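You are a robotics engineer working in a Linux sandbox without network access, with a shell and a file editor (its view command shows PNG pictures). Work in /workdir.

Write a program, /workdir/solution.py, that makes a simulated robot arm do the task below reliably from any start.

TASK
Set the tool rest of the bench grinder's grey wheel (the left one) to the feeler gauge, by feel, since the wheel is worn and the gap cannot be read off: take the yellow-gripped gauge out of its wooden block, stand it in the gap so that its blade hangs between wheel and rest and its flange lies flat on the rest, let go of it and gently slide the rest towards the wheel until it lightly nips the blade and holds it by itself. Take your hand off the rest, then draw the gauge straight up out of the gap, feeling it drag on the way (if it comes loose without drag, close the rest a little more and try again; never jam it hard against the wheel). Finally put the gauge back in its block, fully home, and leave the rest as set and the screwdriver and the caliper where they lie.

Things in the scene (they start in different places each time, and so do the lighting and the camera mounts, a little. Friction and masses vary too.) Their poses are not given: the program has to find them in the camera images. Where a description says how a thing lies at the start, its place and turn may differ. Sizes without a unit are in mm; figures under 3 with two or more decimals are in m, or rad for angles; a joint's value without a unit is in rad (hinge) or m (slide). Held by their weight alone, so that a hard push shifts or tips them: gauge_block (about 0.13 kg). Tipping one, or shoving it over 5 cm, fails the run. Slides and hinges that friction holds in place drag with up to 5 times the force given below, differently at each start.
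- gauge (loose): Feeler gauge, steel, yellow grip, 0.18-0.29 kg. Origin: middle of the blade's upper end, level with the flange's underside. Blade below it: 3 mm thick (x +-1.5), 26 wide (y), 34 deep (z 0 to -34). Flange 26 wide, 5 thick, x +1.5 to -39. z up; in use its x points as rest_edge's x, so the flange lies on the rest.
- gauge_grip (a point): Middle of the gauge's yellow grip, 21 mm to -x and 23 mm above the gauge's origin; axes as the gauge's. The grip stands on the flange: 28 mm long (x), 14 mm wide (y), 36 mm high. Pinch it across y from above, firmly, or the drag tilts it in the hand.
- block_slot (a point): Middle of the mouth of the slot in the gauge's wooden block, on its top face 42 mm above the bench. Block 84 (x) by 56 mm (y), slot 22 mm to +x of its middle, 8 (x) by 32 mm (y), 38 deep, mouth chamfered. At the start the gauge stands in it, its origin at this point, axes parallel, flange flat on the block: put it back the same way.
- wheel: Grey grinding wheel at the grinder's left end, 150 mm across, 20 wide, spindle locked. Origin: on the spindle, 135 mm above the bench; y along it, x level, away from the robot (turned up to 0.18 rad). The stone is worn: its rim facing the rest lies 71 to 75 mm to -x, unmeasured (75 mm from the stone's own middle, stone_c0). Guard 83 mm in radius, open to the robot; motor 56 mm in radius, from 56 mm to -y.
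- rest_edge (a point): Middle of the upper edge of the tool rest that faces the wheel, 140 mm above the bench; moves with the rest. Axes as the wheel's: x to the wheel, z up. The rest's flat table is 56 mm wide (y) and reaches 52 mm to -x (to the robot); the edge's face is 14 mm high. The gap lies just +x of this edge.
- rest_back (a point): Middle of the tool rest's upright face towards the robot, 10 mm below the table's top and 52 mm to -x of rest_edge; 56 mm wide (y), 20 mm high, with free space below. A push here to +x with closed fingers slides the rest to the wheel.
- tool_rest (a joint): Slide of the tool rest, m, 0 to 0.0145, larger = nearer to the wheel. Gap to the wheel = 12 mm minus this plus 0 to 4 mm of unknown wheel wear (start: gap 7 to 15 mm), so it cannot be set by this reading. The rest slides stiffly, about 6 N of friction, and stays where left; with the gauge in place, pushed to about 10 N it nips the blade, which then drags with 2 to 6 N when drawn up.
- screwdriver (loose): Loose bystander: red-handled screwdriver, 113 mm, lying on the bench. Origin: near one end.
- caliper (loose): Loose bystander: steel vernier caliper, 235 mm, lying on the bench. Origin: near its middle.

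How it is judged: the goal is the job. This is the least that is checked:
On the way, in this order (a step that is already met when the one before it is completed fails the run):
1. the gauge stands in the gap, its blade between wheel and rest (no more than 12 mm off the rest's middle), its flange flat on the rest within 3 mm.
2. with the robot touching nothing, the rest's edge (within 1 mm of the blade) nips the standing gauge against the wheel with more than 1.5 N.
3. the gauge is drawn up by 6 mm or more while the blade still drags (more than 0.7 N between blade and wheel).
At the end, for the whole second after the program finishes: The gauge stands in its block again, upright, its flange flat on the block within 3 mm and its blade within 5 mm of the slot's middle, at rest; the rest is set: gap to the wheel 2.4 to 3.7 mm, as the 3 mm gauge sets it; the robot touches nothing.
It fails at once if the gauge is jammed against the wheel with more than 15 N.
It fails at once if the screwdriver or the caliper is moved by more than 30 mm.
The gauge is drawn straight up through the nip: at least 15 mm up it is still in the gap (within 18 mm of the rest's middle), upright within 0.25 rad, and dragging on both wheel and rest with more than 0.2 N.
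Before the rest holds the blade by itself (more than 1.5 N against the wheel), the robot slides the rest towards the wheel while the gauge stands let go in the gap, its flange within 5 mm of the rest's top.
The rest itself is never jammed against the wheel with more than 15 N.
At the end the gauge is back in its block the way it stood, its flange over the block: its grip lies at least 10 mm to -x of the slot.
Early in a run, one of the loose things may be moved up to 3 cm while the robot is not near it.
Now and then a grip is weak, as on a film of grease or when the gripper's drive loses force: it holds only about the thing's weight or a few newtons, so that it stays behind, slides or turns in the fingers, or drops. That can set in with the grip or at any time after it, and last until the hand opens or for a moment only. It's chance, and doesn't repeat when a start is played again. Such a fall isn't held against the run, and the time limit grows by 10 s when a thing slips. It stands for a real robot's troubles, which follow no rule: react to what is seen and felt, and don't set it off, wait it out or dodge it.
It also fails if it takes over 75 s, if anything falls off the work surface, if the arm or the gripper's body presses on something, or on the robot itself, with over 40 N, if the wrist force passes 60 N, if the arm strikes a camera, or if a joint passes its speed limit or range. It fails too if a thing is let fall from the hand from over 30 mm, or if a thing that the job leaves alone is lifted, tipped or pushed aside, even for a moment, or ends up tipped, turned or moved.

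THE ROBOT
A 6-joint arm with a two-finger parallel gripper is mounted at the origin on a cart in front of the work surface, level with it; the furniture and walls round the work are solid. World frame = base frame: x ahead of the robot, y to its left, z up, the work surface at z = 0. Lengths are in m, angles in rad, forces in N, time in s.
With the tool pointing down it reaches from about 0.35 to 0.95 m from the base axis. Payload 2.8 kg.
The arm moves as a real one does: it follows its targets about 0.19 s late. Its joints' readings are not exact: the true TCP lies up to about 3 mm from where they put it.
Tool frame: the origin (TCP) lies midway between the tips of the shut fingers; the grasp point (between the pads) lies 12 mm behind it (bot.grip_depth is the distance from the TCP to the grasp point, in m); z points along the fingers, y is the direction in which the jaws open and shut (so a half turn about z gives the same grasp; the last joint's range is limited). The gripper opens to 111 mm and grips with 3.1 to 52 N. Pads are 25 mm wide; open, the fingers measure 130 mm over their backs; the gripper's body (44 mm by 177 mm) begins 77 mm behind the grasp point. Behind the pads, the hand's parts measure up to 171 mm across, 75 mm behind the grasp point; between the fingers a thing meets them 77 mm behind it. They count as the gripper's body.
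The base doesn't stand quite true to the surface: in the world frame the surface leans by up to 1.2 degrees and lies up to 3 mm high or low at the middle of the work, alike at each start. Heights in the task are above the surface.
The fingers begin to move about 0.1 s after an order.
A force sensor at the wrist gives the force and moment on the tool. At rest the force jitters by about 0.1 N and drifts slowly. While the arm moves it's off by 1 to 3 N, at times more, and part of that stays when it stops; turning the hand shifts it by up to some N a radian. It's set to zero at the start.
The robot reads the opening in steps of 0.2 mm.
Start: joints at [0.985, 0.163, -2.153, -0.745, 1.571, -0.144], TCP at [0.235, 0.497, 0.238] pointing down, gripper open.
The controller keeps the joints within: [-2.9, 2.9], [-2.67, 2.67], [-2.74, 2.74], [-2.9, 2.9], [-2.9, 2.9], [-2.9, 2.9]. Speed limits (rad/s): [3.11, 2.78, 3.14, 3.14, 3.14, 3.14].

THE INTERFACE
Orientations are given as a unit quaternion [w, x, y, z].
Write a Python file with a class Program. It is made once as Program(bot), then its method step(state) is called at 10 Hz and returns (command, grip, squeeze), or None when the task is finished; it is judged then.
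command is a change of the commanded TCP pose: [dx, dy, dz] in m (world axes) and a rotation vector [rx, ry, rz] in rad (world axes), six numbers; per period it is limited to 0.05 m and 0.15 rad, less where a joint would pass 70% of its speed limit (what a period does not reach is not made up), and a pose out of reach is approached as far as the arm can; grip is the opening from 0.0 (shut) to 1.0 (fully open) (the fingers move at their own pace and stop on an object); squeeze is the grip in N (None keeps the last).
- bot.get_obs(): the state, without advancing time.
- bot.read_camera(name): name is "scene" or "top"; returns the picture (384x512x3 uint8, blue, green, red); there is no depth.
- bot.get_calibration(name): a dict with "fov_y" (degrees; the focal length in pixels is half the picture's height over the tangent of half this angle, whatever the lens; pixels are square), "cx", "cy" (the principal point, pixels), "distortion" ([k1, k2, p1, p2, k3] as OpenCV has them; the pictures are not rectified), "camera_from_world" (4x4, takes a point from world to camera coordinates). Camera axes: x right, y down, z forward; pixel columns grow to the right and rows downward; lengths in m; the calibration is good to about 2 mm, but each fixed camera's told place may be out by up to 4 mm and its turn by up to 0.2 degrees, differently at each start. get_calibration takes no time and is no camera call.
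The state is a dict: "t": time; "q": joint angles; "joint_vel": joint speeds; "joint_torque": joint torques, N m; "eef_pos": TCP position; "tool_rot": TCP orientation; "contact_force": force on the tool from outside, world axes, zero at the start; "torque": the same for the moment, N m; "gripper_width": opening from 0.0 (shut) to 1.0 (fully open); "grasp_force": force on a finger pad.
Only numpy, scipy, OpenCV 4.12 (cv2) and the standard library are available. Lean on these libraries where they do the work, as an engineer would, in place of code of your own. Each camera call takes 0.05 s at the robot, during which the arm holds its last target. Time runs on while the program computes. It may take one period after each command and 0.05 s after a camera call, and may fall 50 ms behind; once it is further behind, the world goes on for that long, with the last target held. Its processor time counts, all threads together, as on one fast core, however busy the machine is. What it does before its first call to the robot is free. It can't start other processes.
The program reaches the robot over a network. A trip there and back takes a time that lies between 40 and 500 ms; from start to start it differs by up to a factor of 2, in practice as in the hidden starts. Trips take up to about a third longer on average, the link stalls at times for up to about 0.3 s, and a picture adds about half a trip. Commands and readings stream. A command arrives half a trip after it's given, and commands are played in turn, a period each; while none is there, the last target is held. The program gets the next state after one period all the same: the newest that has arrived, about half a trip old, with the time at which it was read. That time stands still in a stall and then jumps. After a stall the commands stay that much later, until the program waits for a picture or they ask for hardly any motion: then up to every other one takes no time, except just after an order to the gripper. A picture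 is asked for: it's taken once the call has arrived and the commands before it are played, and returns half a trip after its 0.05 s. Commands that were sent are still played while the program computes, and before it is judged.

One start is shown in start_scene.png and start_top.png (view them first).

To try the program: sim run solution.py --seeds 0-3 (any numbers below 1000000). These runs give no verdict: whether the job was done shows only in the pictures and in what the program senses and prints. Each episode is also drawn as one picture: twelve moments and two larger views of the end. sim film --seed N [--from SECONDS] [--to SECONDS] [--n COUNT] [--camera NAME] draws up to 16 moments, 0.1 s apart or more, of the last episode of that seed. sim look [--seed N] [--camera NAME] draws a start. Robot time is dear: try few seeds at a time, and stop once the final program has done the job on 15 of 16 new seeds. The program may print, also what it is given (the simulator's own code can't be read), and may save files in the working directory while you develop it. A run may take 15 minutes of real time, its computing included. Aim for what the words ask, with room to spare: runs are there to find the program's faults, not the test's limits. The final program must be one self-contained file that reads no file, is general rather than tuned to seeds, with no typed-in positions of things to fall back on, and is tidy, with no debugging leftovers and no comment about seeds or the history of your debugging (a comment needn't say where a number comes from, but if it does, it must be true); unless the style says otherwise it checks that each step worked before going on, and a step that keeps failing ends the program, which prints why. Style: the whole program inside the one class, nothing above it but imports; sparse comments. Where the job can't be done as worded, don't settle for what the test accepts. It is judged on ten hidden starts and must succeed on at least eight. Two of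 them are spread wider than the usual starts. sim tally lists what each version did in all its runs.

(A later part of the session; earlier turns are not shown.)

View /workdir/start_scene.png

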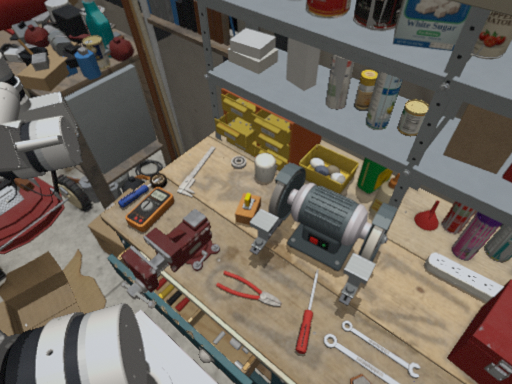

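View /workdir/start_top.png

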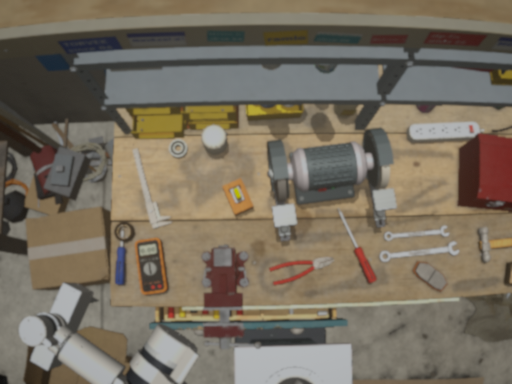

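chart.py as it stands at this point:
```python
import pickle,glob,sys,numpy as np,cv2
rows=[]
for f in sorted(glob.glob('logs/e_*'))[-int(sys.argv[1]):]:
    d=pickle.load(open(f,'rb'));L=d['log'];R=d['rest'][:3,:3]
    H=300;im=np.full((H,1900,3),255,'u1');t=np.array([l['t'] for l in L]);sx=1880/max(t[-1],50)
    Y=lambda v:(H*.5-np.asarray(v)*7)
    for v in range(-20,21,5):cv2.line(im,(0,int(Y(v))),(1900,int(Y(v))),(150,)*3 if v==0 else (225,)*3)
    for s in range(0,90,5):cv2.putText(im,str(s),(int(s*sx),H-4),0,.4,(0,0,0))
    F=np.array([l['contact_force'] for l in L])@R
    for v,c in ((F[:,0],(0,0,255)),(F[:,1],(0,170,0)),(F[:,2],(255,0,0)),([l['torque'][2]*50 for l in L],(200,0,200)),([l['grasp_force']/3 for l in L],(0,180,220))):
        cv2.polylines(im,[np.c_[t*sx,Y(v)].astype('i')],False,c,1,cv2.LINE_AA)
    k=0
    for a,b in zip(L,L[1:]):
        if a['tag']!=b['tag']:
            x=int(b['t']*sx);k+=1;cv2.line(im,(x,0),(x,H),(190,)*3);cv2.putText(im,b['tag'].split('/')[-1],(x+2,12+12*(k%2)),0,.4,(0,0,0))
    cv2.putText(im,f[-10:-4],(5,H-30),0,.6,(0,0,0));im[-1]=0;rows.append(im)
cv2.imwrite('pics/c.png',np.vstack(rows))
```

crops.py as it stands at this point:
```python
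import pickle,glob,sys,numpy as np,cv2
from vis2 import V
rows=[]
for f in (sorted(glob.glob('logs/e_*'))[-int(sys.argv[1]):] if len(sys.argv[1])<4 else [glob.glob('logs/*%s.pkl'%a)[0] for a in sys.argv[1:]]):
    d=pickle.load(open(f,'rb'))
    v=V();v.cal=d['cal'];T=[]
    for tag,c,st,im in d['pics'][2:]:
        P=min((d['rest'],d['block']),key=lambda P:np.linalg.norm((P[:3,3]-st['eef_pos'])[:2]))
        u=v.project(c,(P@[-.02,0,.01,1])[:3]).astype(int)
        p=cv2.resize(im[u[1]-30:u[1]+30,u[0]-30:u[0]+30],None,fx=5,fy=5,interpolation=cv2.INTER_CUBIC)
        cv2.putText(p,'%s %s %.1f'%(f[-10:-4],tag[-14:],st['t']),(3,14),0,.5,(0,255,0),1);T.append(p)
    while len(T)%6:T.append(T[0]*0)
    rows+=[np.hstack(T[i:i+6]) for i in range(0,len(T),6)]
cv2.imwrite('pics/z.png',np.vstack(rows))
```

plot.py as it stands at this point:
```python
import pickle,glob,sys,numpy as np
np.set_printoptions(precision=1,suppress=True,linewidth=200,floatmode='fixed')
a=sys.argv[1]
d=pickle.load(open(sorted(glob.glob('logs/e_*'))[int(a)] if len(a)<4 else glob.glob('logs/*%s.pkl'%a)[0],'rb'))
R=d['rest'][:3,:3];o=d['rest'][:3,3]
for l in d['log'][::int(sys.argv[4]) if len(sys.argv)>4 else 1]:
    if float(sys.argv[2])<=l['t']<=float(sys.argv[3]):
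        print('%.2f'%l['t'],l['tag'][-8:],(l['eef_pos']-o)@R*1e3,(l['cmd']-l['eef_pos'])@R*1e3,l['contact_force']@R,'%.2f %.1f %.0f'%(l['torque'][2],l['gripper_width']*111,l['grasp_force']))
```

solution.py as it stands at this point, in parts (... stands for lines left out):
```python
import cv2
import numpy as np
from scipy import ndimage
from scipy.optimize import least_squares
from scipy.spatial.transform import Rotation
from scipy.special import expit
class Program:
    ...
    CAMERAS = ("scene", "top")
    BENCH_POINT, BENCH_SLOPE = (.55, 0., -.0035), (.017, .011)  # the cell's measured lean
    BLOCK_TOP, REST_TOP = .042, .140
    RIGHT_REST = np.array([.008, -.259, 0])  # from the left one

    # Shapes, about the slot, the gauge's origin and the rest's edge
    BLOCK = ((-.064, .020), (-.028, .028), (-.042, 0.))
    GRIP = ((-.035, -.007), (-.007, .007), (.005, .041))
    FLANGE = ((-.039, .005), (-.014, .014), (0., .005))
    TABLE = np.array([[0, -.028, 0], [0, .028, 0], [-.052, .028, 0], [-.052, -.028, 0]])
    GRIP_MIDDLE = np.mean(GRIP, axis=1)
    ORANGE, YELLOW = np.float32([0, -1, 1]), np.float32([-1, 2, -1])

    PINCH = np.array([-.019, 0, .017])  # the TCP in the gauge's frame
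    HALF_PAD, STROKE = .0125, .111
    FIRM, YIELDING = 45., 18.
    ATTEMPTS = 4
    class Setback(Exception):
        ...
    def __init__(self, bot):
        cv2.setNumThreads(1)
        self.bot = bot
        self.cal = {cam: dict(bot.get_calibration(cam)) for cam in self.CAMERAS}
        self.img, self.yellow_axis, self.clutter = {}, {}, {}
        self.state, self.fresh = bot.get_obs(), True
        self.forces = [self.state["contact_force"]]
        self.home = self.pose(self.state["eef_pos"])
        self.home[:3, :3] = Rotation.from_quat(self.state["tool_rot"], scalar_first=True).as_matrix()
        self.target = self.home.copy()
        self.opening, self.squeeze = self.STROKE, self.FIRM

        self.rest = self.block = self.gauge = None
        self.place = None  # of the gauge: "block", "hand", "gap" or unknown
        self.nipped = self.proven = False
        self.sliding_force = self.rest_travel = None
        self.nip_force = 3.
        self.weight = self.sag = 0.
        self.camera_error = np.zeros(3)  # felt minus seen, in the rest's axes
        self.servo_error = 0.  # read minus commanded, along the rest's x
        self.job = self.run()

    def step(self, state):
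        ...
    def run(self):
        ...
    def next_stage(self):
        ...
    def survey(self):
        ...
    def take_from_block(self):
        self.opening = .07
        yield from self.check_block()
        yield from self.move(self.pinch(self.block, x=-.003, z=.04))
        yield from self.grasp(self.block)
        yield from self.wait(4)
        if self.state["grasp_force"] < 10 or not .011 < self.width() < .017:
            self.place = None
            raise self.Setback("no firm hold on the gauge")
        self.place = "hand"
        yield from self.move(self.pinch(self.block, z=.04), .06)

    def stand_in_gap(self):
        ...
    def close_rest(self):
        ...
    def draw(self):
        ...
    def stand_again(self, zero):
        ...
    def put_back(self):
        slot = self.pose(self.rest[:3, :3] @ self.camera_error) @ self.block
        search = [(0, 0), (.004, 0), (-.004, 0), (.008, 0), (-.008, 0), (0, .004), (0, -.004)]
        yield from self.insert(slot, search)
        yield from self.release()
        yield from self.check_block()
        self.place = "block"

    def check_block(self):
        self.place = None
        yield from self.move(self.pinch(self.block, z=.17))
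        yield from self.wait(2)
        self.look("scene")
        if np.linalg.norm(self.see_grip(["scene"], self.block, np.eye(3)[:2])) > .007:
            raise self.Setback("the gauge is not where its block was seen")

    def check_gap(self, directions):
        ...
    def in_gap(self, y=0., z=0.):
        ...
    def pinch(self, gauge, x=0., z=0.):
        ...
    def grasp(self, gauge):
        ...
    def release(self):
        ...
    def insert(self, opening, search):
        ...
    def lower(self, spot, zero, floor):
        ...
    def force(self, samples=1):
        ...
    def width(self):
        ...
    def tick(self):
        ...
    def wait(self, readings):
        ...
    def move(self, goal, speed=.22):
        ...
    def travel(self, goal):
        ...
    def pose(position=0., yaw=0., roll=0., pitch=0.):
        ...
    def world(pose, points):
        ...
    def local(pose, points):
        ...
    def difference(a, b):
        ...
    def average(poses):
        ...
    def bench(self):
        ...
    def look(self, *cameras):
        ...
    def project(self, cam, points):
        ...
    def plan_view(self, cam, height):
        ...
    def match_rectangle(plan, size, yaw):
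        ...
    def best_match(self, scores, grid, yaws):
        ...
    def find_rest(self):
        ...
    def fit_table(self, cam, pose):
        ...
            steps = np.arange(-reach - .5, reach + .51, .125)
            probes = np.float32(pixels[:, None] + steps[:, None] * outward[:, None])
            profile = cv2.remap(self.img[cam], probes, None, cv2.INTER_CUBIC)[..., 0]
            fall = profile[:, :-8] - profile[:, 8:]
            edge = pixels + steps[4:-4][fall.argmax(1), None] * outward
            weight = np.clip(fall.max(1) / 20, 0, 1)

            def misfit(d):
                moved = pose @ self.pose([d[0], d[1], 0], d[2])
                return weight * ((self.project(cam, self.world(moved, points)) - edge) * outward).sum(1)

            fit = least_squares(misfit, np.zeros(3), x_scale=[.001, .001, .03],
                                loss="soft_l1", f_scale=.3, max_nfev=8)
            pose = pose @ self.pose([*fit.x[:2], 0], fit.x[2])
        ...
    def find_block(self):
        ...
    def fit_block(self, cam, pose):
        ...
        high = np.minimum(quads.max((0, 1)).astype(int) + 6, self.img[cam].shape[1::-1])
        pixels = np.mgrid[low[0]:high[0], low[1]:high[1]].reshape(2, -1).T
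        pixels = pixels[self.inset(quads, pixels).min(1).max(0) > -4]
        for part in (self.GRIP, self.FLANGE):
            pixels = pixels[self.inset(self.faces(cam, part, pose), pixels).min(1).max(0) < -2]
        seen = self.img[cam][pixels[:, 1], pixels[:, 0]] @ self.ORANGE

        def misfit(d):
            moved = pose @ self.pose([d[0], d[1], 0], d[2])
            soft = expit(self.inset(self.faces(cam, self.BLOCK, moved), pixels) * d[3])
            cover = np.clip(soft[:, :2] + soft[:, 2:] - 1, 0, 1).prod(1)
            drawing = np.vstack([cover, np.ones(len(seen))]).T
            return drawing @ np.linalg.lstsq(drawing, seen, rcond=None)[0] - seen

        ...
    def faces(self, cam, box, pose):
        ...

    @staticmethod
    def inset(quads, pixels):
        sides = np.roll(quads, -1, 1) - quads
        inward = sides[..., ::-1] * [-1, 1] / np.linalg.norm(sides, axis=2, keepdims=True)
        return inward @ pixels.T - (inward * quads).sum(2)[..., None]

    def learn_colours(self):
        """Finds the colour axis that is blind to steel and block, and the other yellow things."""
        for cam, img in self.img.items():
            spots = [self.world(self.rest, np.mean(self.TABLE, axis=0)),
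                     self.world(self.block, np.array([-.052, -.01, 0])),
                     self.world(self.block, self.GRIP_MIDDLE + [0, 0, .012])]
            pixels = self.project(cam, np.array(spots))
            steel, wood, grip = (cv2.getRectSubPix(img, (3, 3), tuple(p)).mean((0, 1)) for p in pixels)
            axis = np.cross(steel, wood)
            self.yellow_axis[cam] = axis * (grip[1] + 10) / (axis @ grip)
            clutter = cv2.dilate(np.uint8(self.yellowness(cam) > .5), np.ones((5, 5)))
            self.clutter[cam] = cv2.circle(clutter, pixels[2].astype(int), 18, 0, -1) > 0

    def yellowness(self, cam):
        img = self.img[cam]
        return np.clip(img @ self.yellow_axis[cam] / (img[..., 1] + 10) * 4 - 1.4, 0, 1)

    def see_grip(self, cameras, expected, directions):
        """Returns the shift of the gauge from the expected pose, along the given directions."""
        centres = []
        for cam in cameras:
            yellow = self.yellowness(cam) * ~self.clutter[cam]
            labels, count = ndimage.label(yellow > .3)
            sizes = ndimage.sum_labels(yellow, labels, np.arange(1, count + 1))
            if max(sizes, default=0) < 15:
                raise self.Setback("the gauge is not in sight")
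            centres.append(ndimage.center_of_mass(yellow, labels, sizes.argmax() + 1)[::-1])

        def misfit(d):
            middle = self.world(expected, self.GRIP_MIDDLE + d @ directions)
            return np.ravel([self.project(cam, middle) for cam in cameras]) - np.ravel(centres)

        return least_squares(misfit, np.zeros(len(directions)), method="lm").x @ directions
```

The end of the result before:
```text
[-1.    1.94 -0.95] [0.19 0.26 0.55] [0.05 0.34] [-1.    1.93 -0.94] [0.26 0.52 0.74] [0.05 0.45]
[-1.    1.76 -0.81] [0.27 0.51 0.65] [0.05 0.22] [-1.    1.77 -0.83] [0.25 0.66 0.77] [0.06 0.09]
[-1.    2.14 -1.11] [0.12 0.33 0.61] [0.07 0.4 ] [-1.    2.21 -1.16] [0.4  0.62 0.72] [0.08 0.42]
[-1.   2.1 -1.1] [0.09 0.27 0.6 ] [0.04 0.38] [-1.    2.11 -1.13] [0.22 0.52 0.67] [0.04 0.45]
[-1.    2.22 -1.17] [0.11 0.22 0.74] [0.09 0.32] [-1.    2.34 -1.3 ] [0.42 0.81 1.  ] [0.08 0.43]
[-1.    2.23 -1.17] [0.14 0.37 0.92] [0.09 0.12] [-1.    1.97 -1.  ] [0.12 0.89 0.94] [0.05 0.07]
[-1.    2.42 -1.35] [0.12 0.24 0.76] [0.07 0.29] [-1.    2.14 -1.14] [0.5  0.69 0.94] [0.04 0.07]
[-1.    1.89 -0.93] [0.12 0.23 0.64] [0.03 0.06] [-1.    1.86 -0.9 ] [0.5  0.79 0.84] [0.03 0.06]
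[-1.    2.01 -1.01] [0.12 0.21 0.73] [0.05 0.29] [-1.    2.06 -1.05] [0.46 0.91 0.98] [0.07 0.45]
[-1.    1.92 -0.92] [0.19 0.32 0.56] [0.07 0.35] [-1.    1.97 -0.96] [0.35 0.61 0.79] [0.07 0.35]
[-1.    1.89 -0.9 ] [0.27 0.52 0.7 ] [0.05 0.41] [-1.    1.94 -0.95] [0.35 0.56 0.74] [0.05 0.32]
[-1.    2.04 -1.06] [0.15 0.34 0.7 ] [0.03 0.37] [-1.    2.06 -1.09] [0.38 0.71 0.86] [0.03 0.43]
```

```bash
cd /workdir; python3 - <<'E'
s=open('solution.py').read()
a=s.index('    def learn_colours');b=s.index('        def misfit(d):\n            middle')
s=s[:a]+'''    def learn_colours(self):
        """Finds a colour axis that is blind to steel and wood, and masks other yellow things."""
        for cam, img in self.img.items():
            spots = [self.world(self.rest, np.mean(self.TABLE, axis=0)),
                     self.world(self.block, np.array([-.052, -.01, 0]))]
            steel, wood = (cv2.getRectSubPix(img, (5, 5), tuple(pixel)).mean((0, 1))
                           for pixel in self.project(cam, np.array(spots)))
            axis = np.cross(steel, wood)
            axis /= -axis[0]
            bench = self.plan_view(cam, 0.)[1]
            axis[1] -= np.median(bench @ axis / (bench[..., 1] + 1))
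            self.yellow_axis[cam] = axis
            clutter = cv2.dilate(np.uint8(self.yellowness(cam) > .3), np.ones((5, 5)))
            for stand in (self.block, self.rest):
                pixel = self.project(cam, self.world(stand, self.GRIP_MIDDLE))
                cv2.circle(clutter, pixel.astype(int), 18, 0, -1)
            self.clutter[cam] = clutter > 0

    def yellowness(self, cam):
        blue, green, red = cv2.split(self.img[cam])
        hue = self.img[cam] @ self.yellow_axis[cam] / (green + 15)
        return np.clip((hue - .07) / .06, 0, 1) * (red - blue > .35 * green + 10)

    def see_grip(self, cameras, expected, directions):
        """Returns the shift of the gauge from the expected pose, along the given directions."""
        centres = []
        for cam in cameras:
            yellow = self.yellowness(cam) * ~self.clutter[cam]
            labels, count = ndimage.label(yellow > .3)
            blobs = 1 + np.flatnonzero(ndimage.sum_labels(yellow, labels, range(1, count + 1)) > 20)
            if not blobs.size:
                raise self.Setback("the gauge is not in sight")
            found = np.fliplr(ndimage.center_of_mass(yellow, labels, blobs))
            miss = found - self.project(cam, self.world(expected, self.GRIP_MIDDLE))
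            centres.append(found[np.linalg.norm(miss, axis=1).argmin()])

'''+s[b:]
open('solution.py','w').write(s)
E
python3 off.py
```

View /workdir/pics/z.png

```text
[[ 1.8 -0.5  3.2  3.7  1.8  2.7 -0.9  4.1  3.1]
 [ 1.   2.2  0.6  1.2  2.8  1.   2.4  4.6  3.2]
 [ 1.3  1.1  3.8  4.   2.5  1.8  1.2  4.1  3. ]
 [ 3.1  0.9  0.2  2.9  1.4  3.3  0.6  4.2  3.2]
 [ 1.8  1.3  2.8  2.5  3.7  2.9  1.   3.9  3.3]
 [ 2.4  3.2  1.5  3.6  4.1  2.3  3.6  4.2  3.7]
 [ 0.7  0.9  4.6  3.1  3.7  1.1  1.5  4.   3. ]
 [ 0.9  1.2  4.1  3.7  3.7  1.   1.9  3.6  3.3]
 [ 0.7  0.3  5.7  4.3  3.8  1.6  0.8  3.9  3.9]
 [ 0.9  0.3  2.5  2.7  1.5  1.4  0.3  4.3  3.2]
 [ 2.6  0.7  0.6  2.7  1.4  2.9  0.3  4.7  3.2]
 [ 2.3  1.8  1.7  2.7  3.5  3.2  1.7  4.2  3.1]] [1.6 1.1 2.6 3.1 2.8 2.1 1.2 4.1 3.3] [0.8 0.9 1.7 0.8 1.  0.9 1.1 0.3 0.3]
take_from_block [1.1 0.7 0. ]
stand_in_gap [5.9 3.2 0. ]
put_back [3.4 4.3 0. ]
take_from_block [3.  1.5 0. ]
stand_in_gap [6.2 4.3 0. ]
put_back [3.8 7.3 0. ]
take_from_block [1.4 3.  0. ]
stand_in_gap [10.5  2.2  0. ]
take_from_block [1.4 1.4 0. ]
stand_in_gap [10.1 -2.4  0. ]
```

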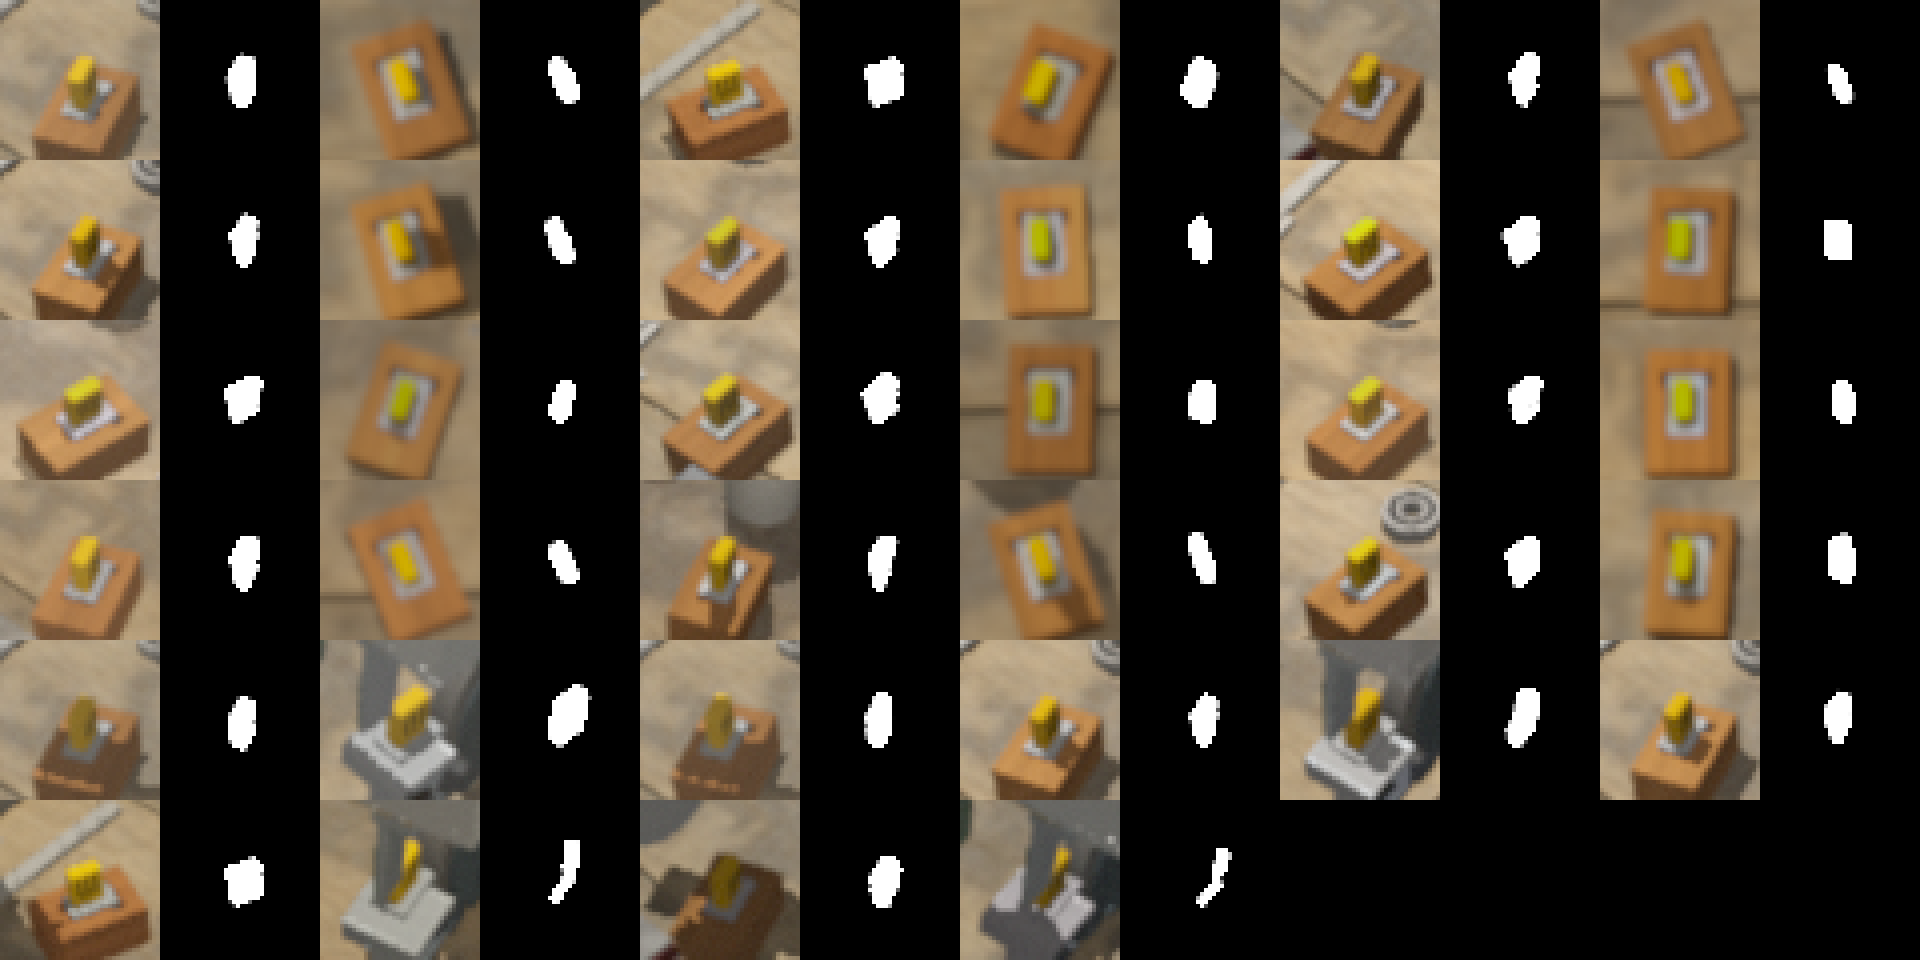

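```bash
cd /workdir; python3 - <<'E'
s=open('solution.py').read()
s=s.replace("GRIP_MIDDLE = np.mean(GRIP, axis=1)","GRIP_MIDDLE = np.array([-.020, 0, .026])  # as seen: the lit top stands out")
s=s.replace("""        yield from self.check_block()
        yield from self.move""","""        yield from self.check_block(.005)
        yield from self.move""").replace("yield from self.check_block()","yield from self.check_block(.008)").replace("def check_block(self)","def check_block(self, tolerance)").replace("np.eye(3)[:2])) > .007","np.eye(3)[:2])) > tolerance")
s=s.replace("""            self.place = None
            raise self.Setback("no firm""","""            raise self.Setback("no firm""")
open('solution.py','w').write(s)
E
cat >> devtail.py <<'E'
    def see_grip(s,*a):
        r=super().see_grip(*a);print('  seen',s.tag,(r*1e3).round(1));return r
    def lower(s,*a):
        r=yield from super().lower(*a);print('  seat %.1f'%(r*1e3));return r
    def close_rest(s):
        yield from super().close_rest()
        F=max(-l['contact_force']@s.rest[:3,0] for l in s.log[-12:])
        print('  slide %.1f nip %.1f travel %.1f'%(s.sliding_force,F-s.sliding_force,s.rest_travel*1e3),'camerr',(s.camera_error*1e3).round(1),'servo %.2f weight %.1f'%(s.servo_error*1e3,s.weight))
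    def draw(s):
        n=len(s.log);yield from super().draw();L=s.log[n:]
        F=np.array([l['contact_force'] for l in L])@s.rest[:3,:3];z=s.local(s.gauge,np.array([l['eef_pos'] for l in L]))[:,2]-.017;m=(z>.015)&(z<.022)
        print('  draw Fx %.1f..%.1f Tz %.2f; 15-22mm: drag %.1f Fx %.1f; sag %.1f'%(F[:,0].min(),F[:,0].max(),max(abs(l['torque'][2]) for l in L),-F[m,2].mean()-s.weight,F[m,0].mean(),s.sag*1e3))
E
cat solution.py devtail.py > dev.py; sim run dev.py --seeds 4-7; python3 chart.py 4; python3 crops.py 4
```

View /workdir/pics/c.png

View /workdir/pics/z.png

```text
seed 4: ran (46.07 s, 0.3 s of it while the program computed)
  peaks (forces smoothed over 0.04 s; joint_speed as a share of its limit): {'wrist_N': 26.42, 'joint_speed': 0.31}
  printed:
      seen  [ 0.8  1.3 -0.2]
      seen take_from_block/check_block [-0.6  1.2  0. ]
      seat 0.9
      seen stand_in_gap/check_gap [-0.9  2.1  0. ]
      slide 12.5 nip 6.6 travel 10.4 camerr [ 3.2 -1.5  0. ] servo 0.31 weight 2.2
      draw Fx -4.9..4.9 Tz 0.04; 15-22mm: drag 7.7 Fx 1.4; sag 0.6
      seat 5.8
      seen put_back/check_block [-2.2  1.7  0. ]
    Done: the rest is set and the gauge is back in its block.
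    /workdir/logs/e_1799217340812695210.pkl
seed 5: ran (55.91 s, 0.4 s of it while the program computed)
  peaks (forces smoothed over 0.04 s; joint_speed as a share of its limit): {'wrist_N': 22.95, 'joint_speed': 0.36}
  printed:
      seen  [ 1.4  3.2 -1.5]
      seen take_from_block/check_block [-0.2  1.8  0. ]
    Setback at 6.5 s: the gauge slipped out of the fingers.
      seen survey [ 1.2  5.9 -1. ]
      seen take_from_block/check_block [-0.1  4.4  0. ]
      seat 3.4
      seen stand_in_gap/check_gap [1.9 2.5 0. ]
      slide 11.8 nip 6.1 travel 3.1 camerr [-1.6 -1.8  0. ] servo 0.00 weight 2.0
      draw Fx -6.7..6.7 Tz 0.08; 15-22mm: drag 6.9 Fx -2.8; sag 13.6
      seat -11.7
      seen put_back/check_block [-1.8  2.3  0. ]
    Done: the rest is set and the gauge is back in its block.
    /workdir/logs/e_1799217349086697338.pkl
seed 6: ran (59.33 s, 0.3 s of it while the program computed)
  peaks (forces smoothed over 0.04 s; joint_speed as a share of its limit): {'wrist_N': 24.33, 'joint_speed': 0.33}
  printed:
      seen  [-0.3  0.9  1.6]
      seen take_from_block/check_block [0.5 1.6 0. ]
      seat 0.5
      seen stand_in_gap/check_gap [2.2 3.2 0. ]
      slide 11.8 nip 6.1 travel 3.5 camerr [-3.2 -2.2  0. ] servo 0.21 weight 1.9
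      seat 3.4
      seen draw/draw/stand_again/check_gap [0.  0.  6.1]
    Setback at 33.9 s: the gauge came up without drag.
      slide 11.8 nip 7.7 travel 3.5 camerr [-3.2 -2.2  0. ] servo 0.21 weight 1.9
      draw Fx -3.6..3.1 Tz 0.08; 15-22mm: drag 8.6 Fx -0.3; sag 6.3
      seat 0.1
      seen put_back/check_block [-1.   2.2  0. ]
    Done: the rest is set and the gauge is back in its block.
    /workdir/logs/e_1799217348128021612.pkl
seed 7: ran (48.89 s, 0.28 s of it while the program computed)
  peaks (forces smoothed over 0.04 s; joint_speed as a share of its limit): {'wrist_N': 22.35, 'joint_speed': 0.32}
  printed:
      seen  [-0.1  1.2  1.1]
      seen take_from_block/check_block [-0.8 -0.4  0. ]
      seat 0.6
      seen stand_in_gap/check_gap [1.9 3.5 0. ]
      slide 12.3 nip 6.0 travel 10.5 camerr [ 0.  -2.5  0. ] servo 0.30 weight 2.6
      draw Fx -4.9..4.3 Tz 0.08; 15-22mm: drag 5.8 Fx 1.5; sag 0.0
      seat 0.9
      seen put_back/check_block [-2.5 -0.3  0. ]
    Done: the rest is set and the gauge is back in its block.
    /workdir/logs/e_1799217343407591736.pkl
seed 4 drawn, picture: /workdir/pics/film_23_4.png
seed 5 drawn, picture: /workdir/pics/film_23_5.png
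seed 6 drawn, picture: /workdir/pics/film_23_6.png
seed 7 drawn, picture: /workdir/pics/film_23_7.png
4 run
```

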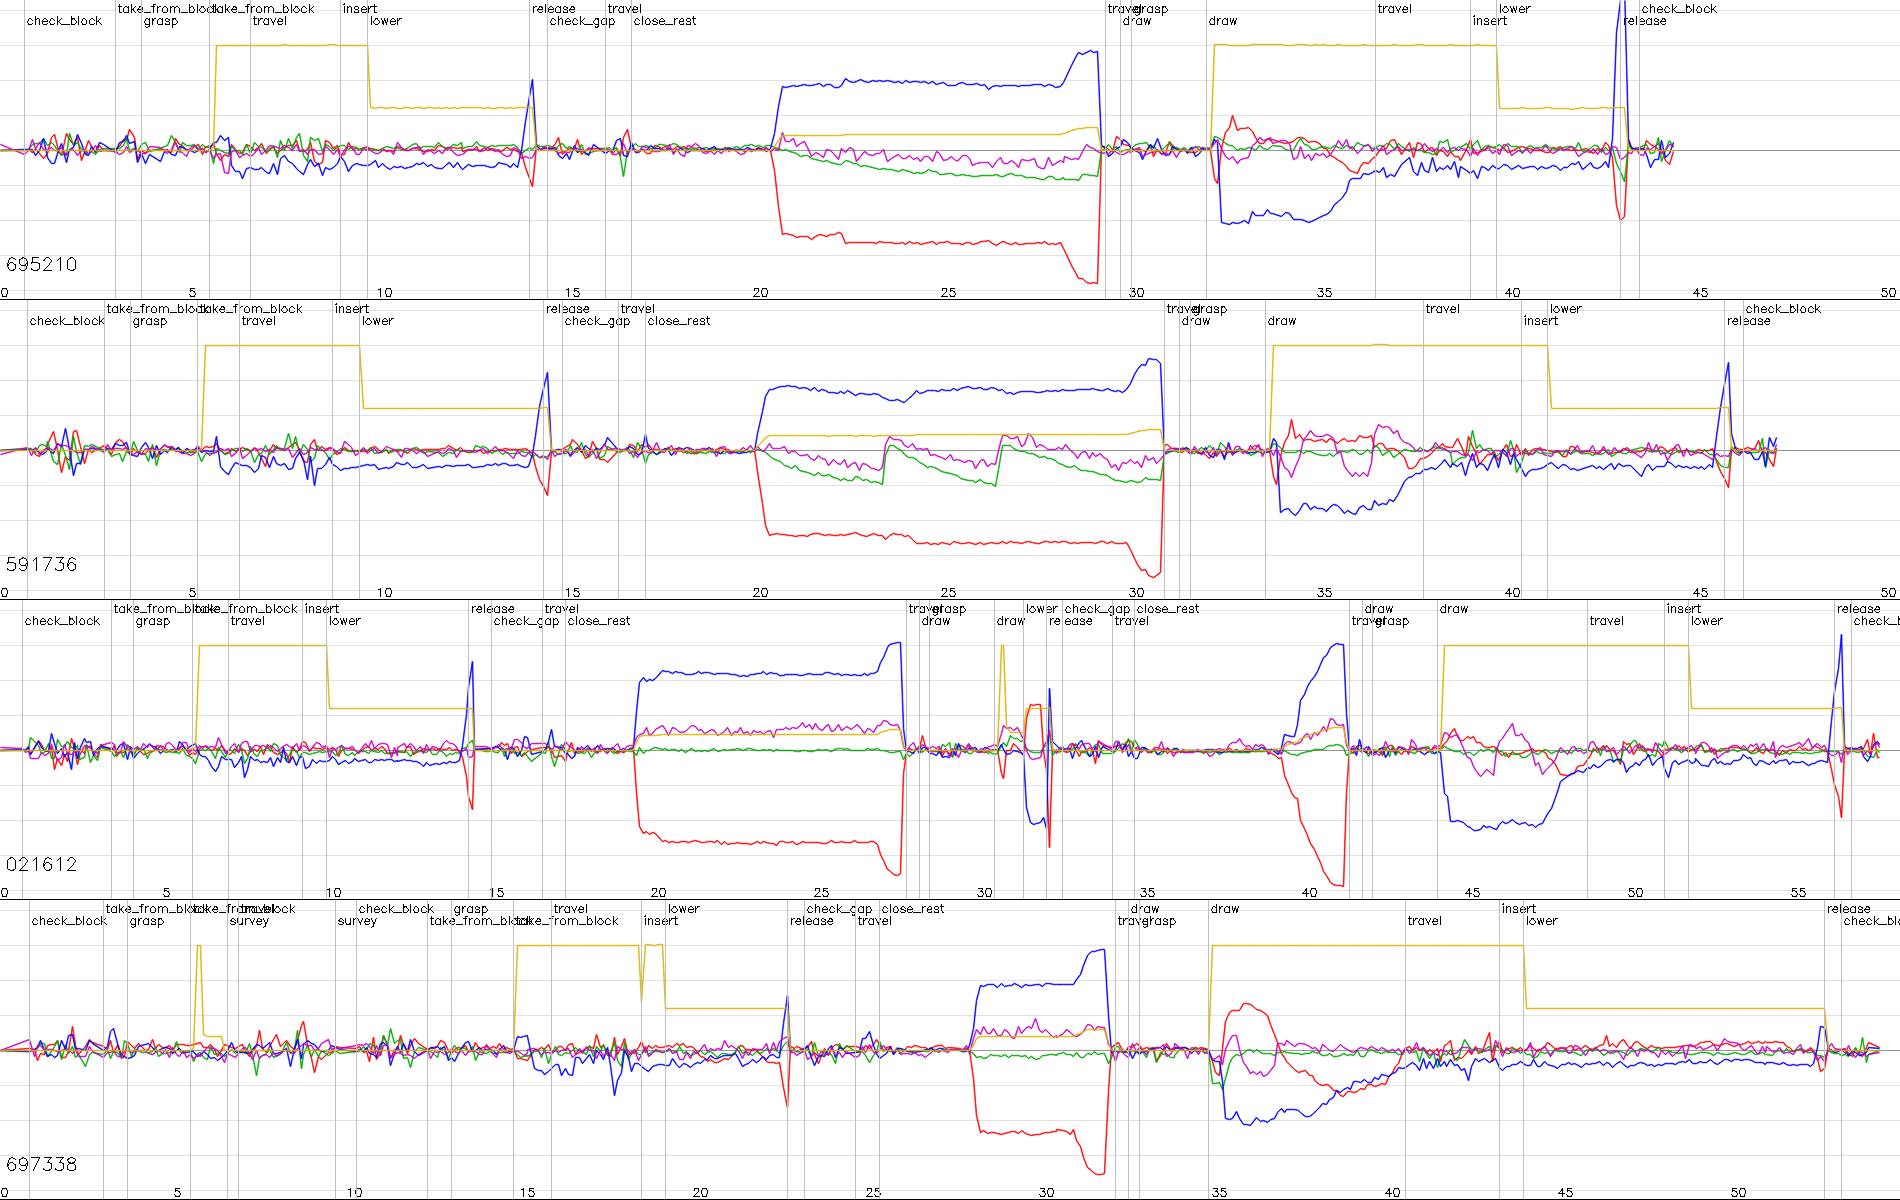

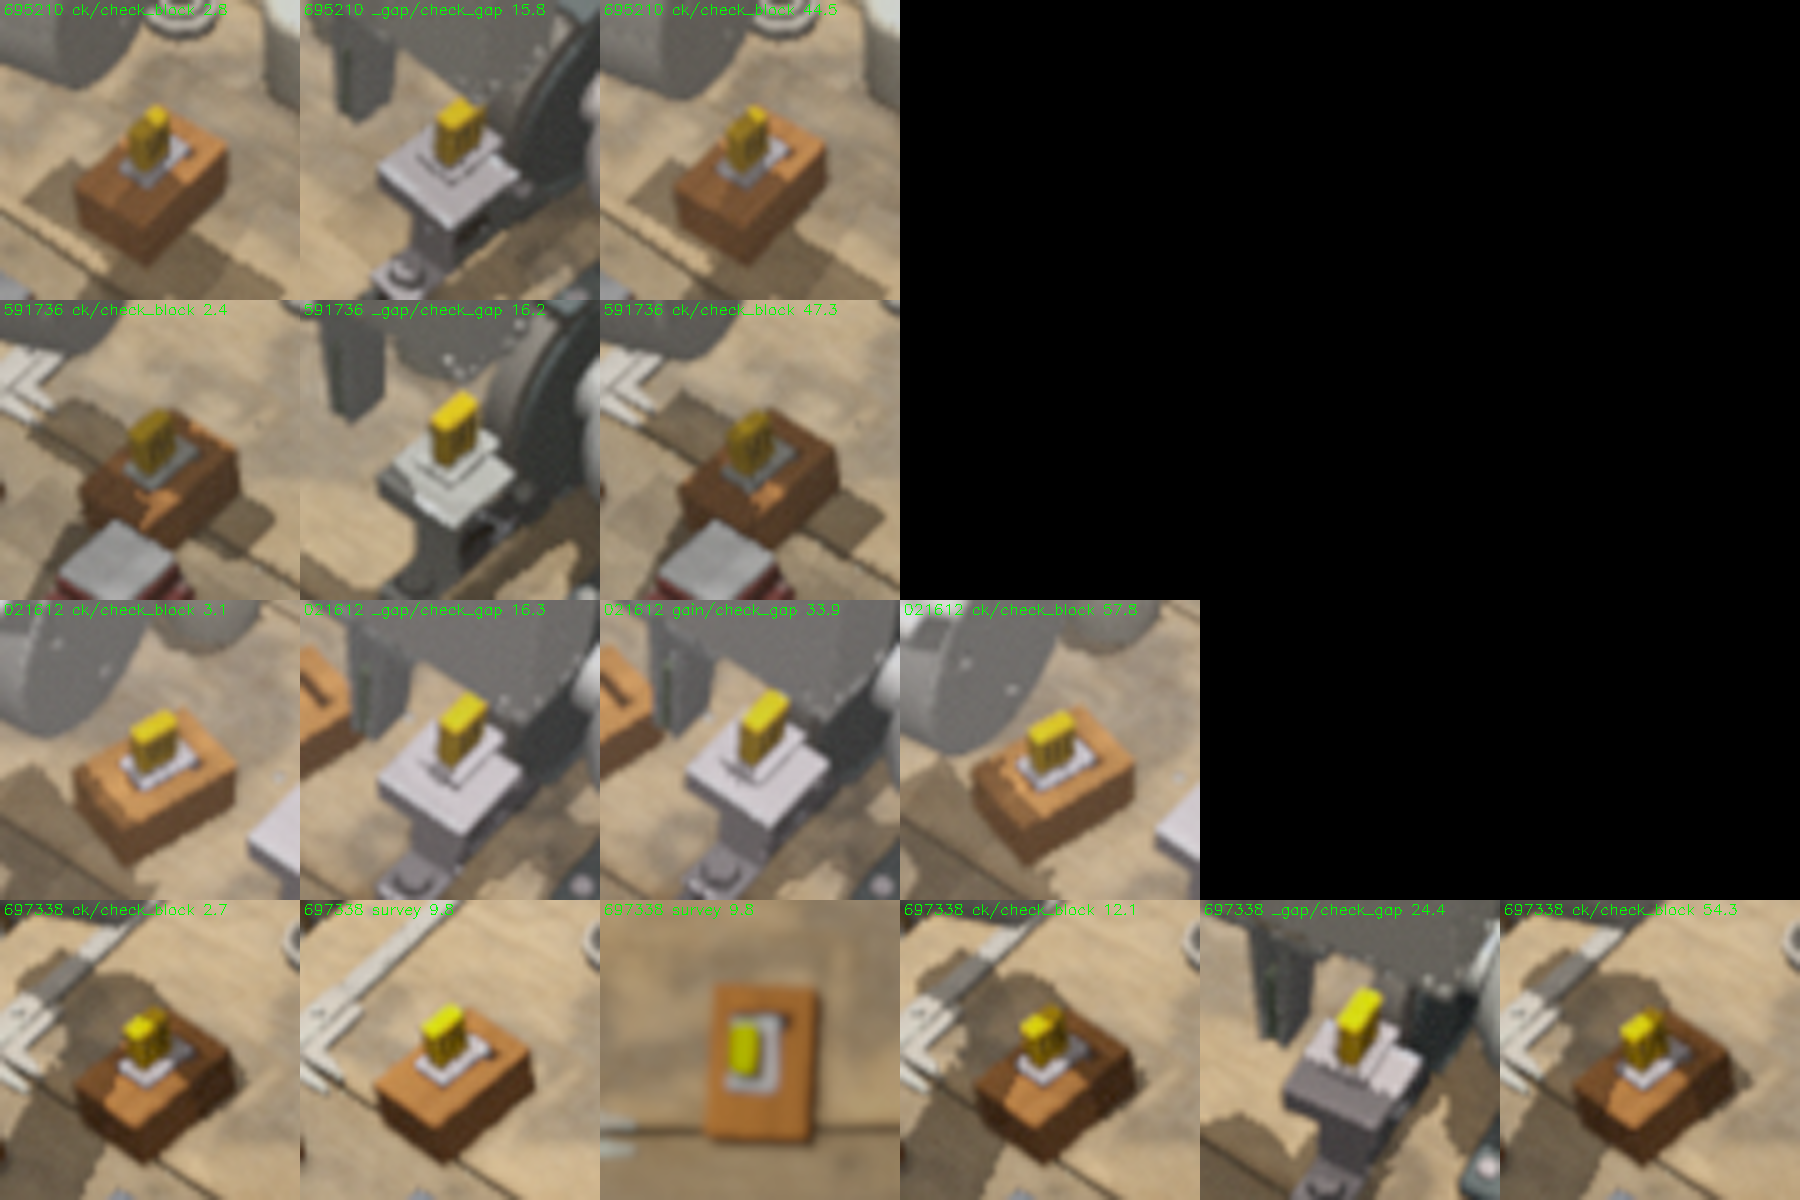

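```bash
cd /workdir; sed -i "s/%.2f %.1f %.0f'/%.2f %.1f %.1f'/" plot.py; python3 plot.py 697338 5.3 6.6; echo; python3 plot.py 697338 17.8 19;echo; python3 plot.py 021612 30.4 32.3; echo;  python3 plot.py 695210 39.3 43.2 2; echo; python3 plot.py 697338 34.8 40.6 2; python3 plot.py 598787 5.4 6.2
```

```text
5.30 ck/grasp [ 34.5 262.3 -80.7] [ 0.3 -1.2 -0.3] [ 0.7 -0.5 -0.3] -0.00 22.1 0.0
5.39 ck/grasp [ 34.5 262.4 -80.5] [ 0.2 -1.2 -0.5] [ 0.7 -0.0 -0.4] -0.02 22.1 0.0
5.50 om_block [ 34.5 262.4 -80.6] [ 0.2 -1.2 -0.4] [ 0.6 -0.3 -0.2] -0.01 22.1 0.0
5.59 om_block [ 34.5 262.3 -80.6] [ 0.2 -1.2 -0.4] [ 0.9 -1.6 -0.3] -0.02 16.1 0.6
5.70 om_block [ 34.5 262.4 -80.7] [ 0.3 -1.2 -0.3] [ 1.0 -0.5 -0.9] -0.01 13.9 44.9
5.80 om_block [ 34.5 262.4 -80.7] [ 0.2 -1.2 -0.3] [ 1.0 -0.4 -0.6] -0.02 13.9 44.9
5.88 om_block [ 34.5 262.4 -80.7] [ 0.3 -1.2  1.7] [ 0.3 -1.1 -0.1] -0.00 13.9 6.9
6.00 om_block [ 34.5 262.3 -80.7] [ 0.3 -1.2  7.2] [ 0.3 -1.4 -0.7] 0.01 13.9 5.9
6.09 om_block [ 34.3 262.3 -80.2] [ 0.5 -1.1 14.7] [ 0.7  0.4 -1.2] 0.00 13.9 5.9
6.19 om_block [ 34.3 262.4 -77.5] [ 0.5 -1.2 21.0] [ 0.1 -0.6 -1.1] 0.01 13.9 5.9
6.30 om_block [ 34.6 262.4 -71.2] [ 0.2 -1.2 22.6] [-0.9 -0.4 -1.5] -0.00 13.9 5.9
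6.39 om_block [ 35.1 262.6 -63.4] [-0.3 -1.4 20.4] [-0.0 -0.5 -1.1] -0.02 13.9 5.9
6.49 om_block [ 35.6 262.3 -54.3] [-0.9 -1.1 13.3] [ 0.8 -1.0 -0.7] -0.04 4.0 0.0
6.58 survey [ 35.8 261.9 -47.2] [-1.1 -0.7  6.2] [ 0.6 -0.5 -0.0] -0.01 0.7 0.0

17.84 t/travel [  6.6 100.6  84.6] [-18.4 -85.5   0.5] [-0.7 -1.5 -4.3] 0.01 13.9 45.0
17.95 t/travel [ 0.4 69.5 85.2] [-14.3 -65.6   0.1] [ 0.6 -2.4 -3.2] 0.00 13.9 45.0
18.04 t/travel [-4.3 46.3 85.5] [-10.4 -46.2  -0.2] [ 1.6  1.1 -0.1] 0.00 13.9 45.0
18.15 t/travel [-8.9 24.3 85.8] [ -5.8 -24.1  -3.2] [-0.7 -1.3 -1.1] -0.00 13.9 45.0
18.25 t/travel [-12.0  10.2  85.8] [ -2.9 -10.1  -9.7] [-0.2 -0.5 -3.1] -0.01 13.9 45.0
18.33 t/travel [-13.1   3.9  86.0] [ -1.8  -3.9 -16.3] [-0.4  0.1 -2.0] 0.00 13.9 45.0
18.45 t/travel [-13.6   1.0  85.8] [ -1.4  -1.0 -18.8] [ 0.3 -0.6 -2.0] -0.03 13.9 45.0
18.54 p/insert [-13.3   0.6  83.9] [ -1.7  -0.6 -16.9] [ 1.2 -0.6 -2.3] -0.01 13.9 21.0
18.64 p/insert [-14.0   0.7  76.6] [-1.0 -0.7 -9.6] [-0.4  0.2 -2.9] 0.01 13.7 45.0
18.75 p/insert [-15.0   0.7  69.3] [ 0.0 -0.7 -2.3] [ 0.7 -0.7 -3.0] -0.02 13.7 45.0
18.85 p/insert [-15.1   0.6  67.2] [ 0.1 -0.6 -0.2] [ 0.3 -0.2 -2.4] -0.01 13.7 45.0
18.94 p/insert [-14.7   0.4  67.5] [-0.3 -0.4 -0.5] [ 0.7 -0.2 -2.2] 0.00 13.7 45.0

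30.43 aw/grasp [-13.9   0.4  17.9] [-0.1 -0.4 -0.4] [-0.1 -0.3 -0.1] 0.01 22.1 0.0
30.56 raw/draw [-13.9   0.4  17.8] [ 1.4 -0.4  1.2] [-0.1 -0.6  0.1] 0.02 22.1 0.0
30.64 raw/draw [-13.9   0.4  17.9] [ 0.9 -0.4  0.7] [ 0.0 -0.6 -0.1] 0.01 17.9 0.0
30.76 raw/draw [-13.8   0.4  17.9] [ 0.4 -0.5  0.7] [-3.4  0.7  0.8] 0.05 13.9 45.0
30.84 raw/draw [-13.8   0.4  17.9] [ 0.3 -0.4  0.9] [-4.1  1.0  0.1] 0.07 13.9 45.0
30.93 raw/draw [-13.7   0.4  18.3] [-0.1 -0.4  0.7] [-0.1  0.5 -0.7] 0.06 13.9 10.2
31.05 raw/draw [-12.9   0.4  19.6] [-0.9 -0.4 -0.4] [-0.1  2.0 -0.5] 0.06 13.9 7.3
31.15 raw/draw [-12.7   0.4  20.1] [-0.3 -0.4 -0.5] [ 0.9  1.7 -0.0] 0.06 13.9 7.3
31.26 raw/draw [-13.0   0.4  20.1] [ 0.2 -0.4 -0.1] [ 0.4  1.6 -0.2] 0.06 13.9 7.3
31.36 raw/draw [-13.1   0.4  20.1] [-0.0 -0.4  0.3] [-0.2  1.2 -0.3] 0.05 13.9 7.3
31.46 er/lower [-13.0   0.4  20.1] [-0.1 -0.4 -0.5] [-0.8  1.4 -0.7] 0.03 13.9 7.3
31.55 er/lower [-13.0   0.4  20.2] [-0.1 -0.4 -0.9] [ 4.4  0.2 -8.2] -0.00 13.9 18.0
31.66 er/lower [-13.0   0.4  20.3] [ 0.3 -0.4 -1.2] [  6.5  -0.3 -10.4] -0.02 13.9 18.0
31.76 er/lower [-13.0   0.3  20.3] [ 0.8 -0.4 -1.5] [  6.4  -0.4 -10.6] -0.03 13.9 18.0
31.86 er/lower [-13.1   0.4  20.2] [ 1.4 -0.4 -1.8] [  6.5  -0.3 -10.4] -0.03 13.9 18.0
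31.96 er/lower [-13.1   0.4  20.2] [ 2.0 -0.4 -2.1] [  6.5  -0.3 -10.4] -0.02 13.9 18.0
32.06 er/lower [-12.9   0.3  20.4] [ 2.3 -0.4 -2.5] [-0.1  0.4 -9.7] 0.01 13.9 18.0
32.16 /release [-12.8   0.3  20.4] [ 2.2 -0.4 -2.5] [ -2.9   0.7 -11.2] 0.02 13.9 18.0
32.25 /release [-11.9   0.3  20.5] [ 1.4 -0.3 -2.7] [-13.9   2.5   8.8] 0.06 13.9 18.0

39.40 k/insert [-42.3 189.2 -28.4] [-1.5 -0.2 -2.0] [-0.2 -0.1 -2.3] 0.00 13.9 45.0
39.58 k/insert [-42.5 189.5 -28.2] [-1.3 -0.5 -2.1] [ 0.4  0.6 -3.0] 0.01 13.9 45.0
39.79 er/lower [-43.1 189.9 -28.3] [-0.7 -0.9 -4.0] [ 0.2  0.5 -2.7] -0.00 13.9 45.0
39.99 er/lower [-43.4 189.8 -30.0] [-0.3 -0.8 -6.4] [ 0.4  0.3 -2.1] 0.01 13.9 18.0
40.19 er/lower [-43.7 189.6 -34.0] [-0.1 -0.6 -6.3] [-0.2  0.5 -2.7] -0.02 13.9 18.0
40.39 er/lower [-43.7 189.6 -38.1] [-0.0 -0.6 -4.3] [ 0.3  0.6 -2.3] -0.00 13.9 18.0
40.60 er/lower [-43.8 189.6 -41.1] [ 0.0 -0.6 -4.1] [ 0.2  0.4 -2.5] 0.00 13.9 18.0
40.80 er/lower [-43.5 189.6 -42.9] [-0.2 -0.6 -3.8] [-0.0  0.2 -2.4] 0.01 13.9 18.0
41.00 er/lower [-43.6 189.5 -45.2] [-0.1 -0.5 -3.2] [-0.0  0.4 -2.4] -0.00 13.9 18.0
41.20 er/lower [-43.6 189.6 -46.6] [-0.1 -0.6 -3.3] [-0.3  0.3 -2.5] -0.00 13.9 18.0
41.39 er/lower [-43.7 189.6 -48.3] [-0.1 -0.6 -3.3] [ 0.2  0.1 -2.4] -0.01 13.9 18.0
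41.59 er/lower [-43.5 189.4 -49.8] [-0.2 -0.4 -5.7] [ 0.0  0.3 -2.5] -0.00 13.9 18.0
41.79 er/lower [-43.4 189.4 -52.1] [-0.4 -0.4 -7.4] [-0.0  0.6 -1.9] 0.01 13.9 17.4
41.98 er/lower [-43.6 189.3 -56.2] [-0.2 -0.3 -7.3] [-0.1  1.0 -1.7] -0.02 13.9 18.0
42.18 er/lower [-43.6 189.3 -60.2] [-0.2 -0.3 -7.4] [ 0.1 -0.0 -2.4] -0.01 13.9 18.0
42.39 er/lower [-43.5 189.3 -64.3] [-0.2 -0.3 -7.3] [-0.5  0.7 -2.6] 0.01 13.9 18.0
42.60 er/lower [-43.6 189.2 -68.5] [-0.2 -0.2 -7.1] [-0.1 -0.3 -2.4] 0.00 13.9 18.0
42.79 er/lower [-43.7 189.1 -72.4] [-0.1 -0.1 -4.8] [ 0.6 -0.0 -2.5] -0.01 13.9 18.0
43.00 er/lower [-43.1 189.4 -74.5] [-0.7 -0.4 -3.4] [-8.0 -1.9 16.8] 0.01 13.9 18.0
43.19 /release [-42.4 189.7 -74.8] [-1.4 -0.7 -3.2] [-9.5 -4.5 23.7] -0.02 13.9 18.0

34.93 raw/draw [-14.2   0.3  19.4] [ 1.3 -0.3  1.1] [ 0.1 -0.1 -0.0] -0.01 21.0 0.0
35.12 raw/draw [-14.1   0.2  19.4] [ 0.6 -0.2  0.6] [-3.2 -4.8 -1.7] -0.02 13.9 45.0
35.33 raw/draw [-14.2   0.2  19.4] [ 0.3 -0.2  1.0] [ 0.2 -5.7 -4.5] -0.04 13.9 45.0
35.53 raw/draw [-14.2   0.3  19.9] [ 0.1 -0.4  1.2] [  5.3  -1.9 -10.0] 0.03 13.9 45.0
35.73 raw/draw [-14.2   0.4  20.6] [ 0.3 -0.5  1.5] [ 5.6 -0.6 -8.9] 0.04 13.7 45.0
35.93 raw/draw [-14.2   0.4  21.5] [ 0.4 -0.6  2.7] [  6.6  -0.5 -10.7] -0.04 13.7 45.0
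36.13 raw/draw [-14.2   0.4  23.1] [ 0.4 -0.6  3.2] [  6.5   0.1 -10.8] -0.07 13.7 45.0
36.33 raw/draw [-14.2   0.4  25.1] [ 0.5 -0.5  3.2] [ 5.8  0.1 -9.7] -0.07 13.7 45.0
36.52 raw/draw [-14.2   0.5  27.1] [ 0.5 -0.6  3.2] [  5.3  -0.5 -10.1] -0.08 13.7 45.0
36.72 raw/draw [-14.1   0.5  29.1] [ 0.4 -0.5  3.2] [ 3.6 -0.4 -9.9] -0.06 13.7 45.0
36.93 raw/draw [-14.1   0.5  31.7] [ 0.4 -0.5  2.5] [ 1.0 -0.3 -8.9] 0.02 13.7 45.0
37.12 raw/draw [-14.0   0.5  33.7] [ 0.2 -0.5  2.4] [-1.1 -0.2 -8.9] 0.01 13.7 45.0
37.19 raw/draw [-14.0   0.5  34.3] [ 0.1 -0.5  3.6] [-1.6 -0.3 -8.6] 0.03 13.7 45.0
37.52 raw/draw [-13.9   0.5  37.2] [-0.0 -0.5  1.7] [-3.2 -0.6 -8.6] 0.02 13.7 45.0
37.73 raw/draw [-13.9   0.5  38.1] [-0.1 -0.5  2.7] [-3.0 -0.5 -9.5] 0.02 13.7 45.0
37.93 raw/draw [-13.8   0.5  40.2] [-0.2 -0.5  2.5] [-3.6 -0.3 -9.2] 0.00 13.7 45.0
38.12 raw/draw [-13.8   0.5  42.1] [-0.2 -0.6  2.5] [-5.0 -0.5 -8.2] -0.01 13.7 45.0
38.33 raw/draw [-13.7   0.5  44.1] [-0.3 -0.6  2.4] [-4.9 -0.8 -7.7] 0.01 13.7 45.0
38.52 raw/draw [-13.7   0.5  46.2] [-0.3 -0.6  2.4] [-5.8 -0.9 -6.7] -0.00 13.7 45.0
38.73 raw/draw [-13.6   0.5  48.3] [-0.4 -0.6  2.2] [-6.5 -0.8 -6.0] 0.02 13.7 45.0
38.93 raw/draw [-13.5   0.5  50.3] [-0.4 -0.6  2.1] [-6.0 -0.7 -5.4] 0.00 13.7 45.0
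39.12 raw/draw [-13.4   0.6  52.2] [-0.4 -0.7  2.2] [-6.0 -0.7 -4.5] -0.01 13.7 45.0
39.32 raw/draw [-13.3   0.5  54.3] [-0.5 -0.6  2.1] [-5.6 -0.9 -4.6] 0.01 13.7 45.0
39.53 raw/draw [-13.1   0.5  56.6] [-0.5 -0.6  1.9] [-5.0 -0.2 -4.6] 0.00 13.7 45.0
39.73 raw/draw [-12.8   0.5  58.7] [-0.5 -0.5  1.7] [-5.2 -0.2 -3.9] 0.00 13.7 45.0
39.93 raw/draw [-12.5   0.4  60.8] [-0.5 -0.5  1.6] [-4.7 -0.5 -3.5] 0.01 13.7 45.0
40.12 raw/draw [-12.2   0.4  62.8] [-0.4 -0.5  1.7] [-4.0 -0.3 -3.7] -0.00 13.7 45.0
40.33 raw/draw [-11.9   0.4  64.6] [-0.4 -0.4  1.9] [-2.4 -0.4 -3.2] -0.01 13.7 45.0
40.52 raw/draw [-11.6   0.3  66.6] [-0.4 -0.4  2.0] [-0.4 -0.6 -2.6] -0.01 13.7 45.0
5.46 ck/grasp [ 55.7 204.8 -80.4] [-0.6 -0.3 -0.6] [ 0.5 -1.8  0.4] -0.00 20.6 0.6
5.57 ck/grasp [ 55.4 204.8 -80.5] [-0.3 -0.4 -0.5] [1.8 0.7 2.3] 0.01 13.9 12.0
5.67 ck/grasp [ 55.4 204.8 -80.6] [-0.3 -0.3 -0.4] [1.8 0.0 2.3] 0.01 13.7 45.0
5.75 ck/grasp [ 55.3 204.8 -80.6] [-0.2 -0.4 -0.4] [ 0.1 -0.6  3.0] 0.01 13.9 31.5
5.88 ck/grasp [ 55.3 204.8 -80.4] [-0.2 -0.4 -0.6] [-0.1 -0.4 -2.0] -0.02 13.9 29.3
5.96 om_block [ 55.4 204.8 -80.3] [-0.3 -0.4  2.3] [-0.3 -0.1 -2.2] -0.02 13.9 29.3
6.07 om_block [ 55.0 204.7 -80.5] [ 0.1 -0.3 10.7] [-0.1 -0.0 -1.8] -0.02 13.9 29.3
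6.15 om_block [ 54.7 204.7 -79.7] [ 0.4 -0.2 21.2] [-0.1  0.5 -2.7] 0.01 13.9 29.3
```

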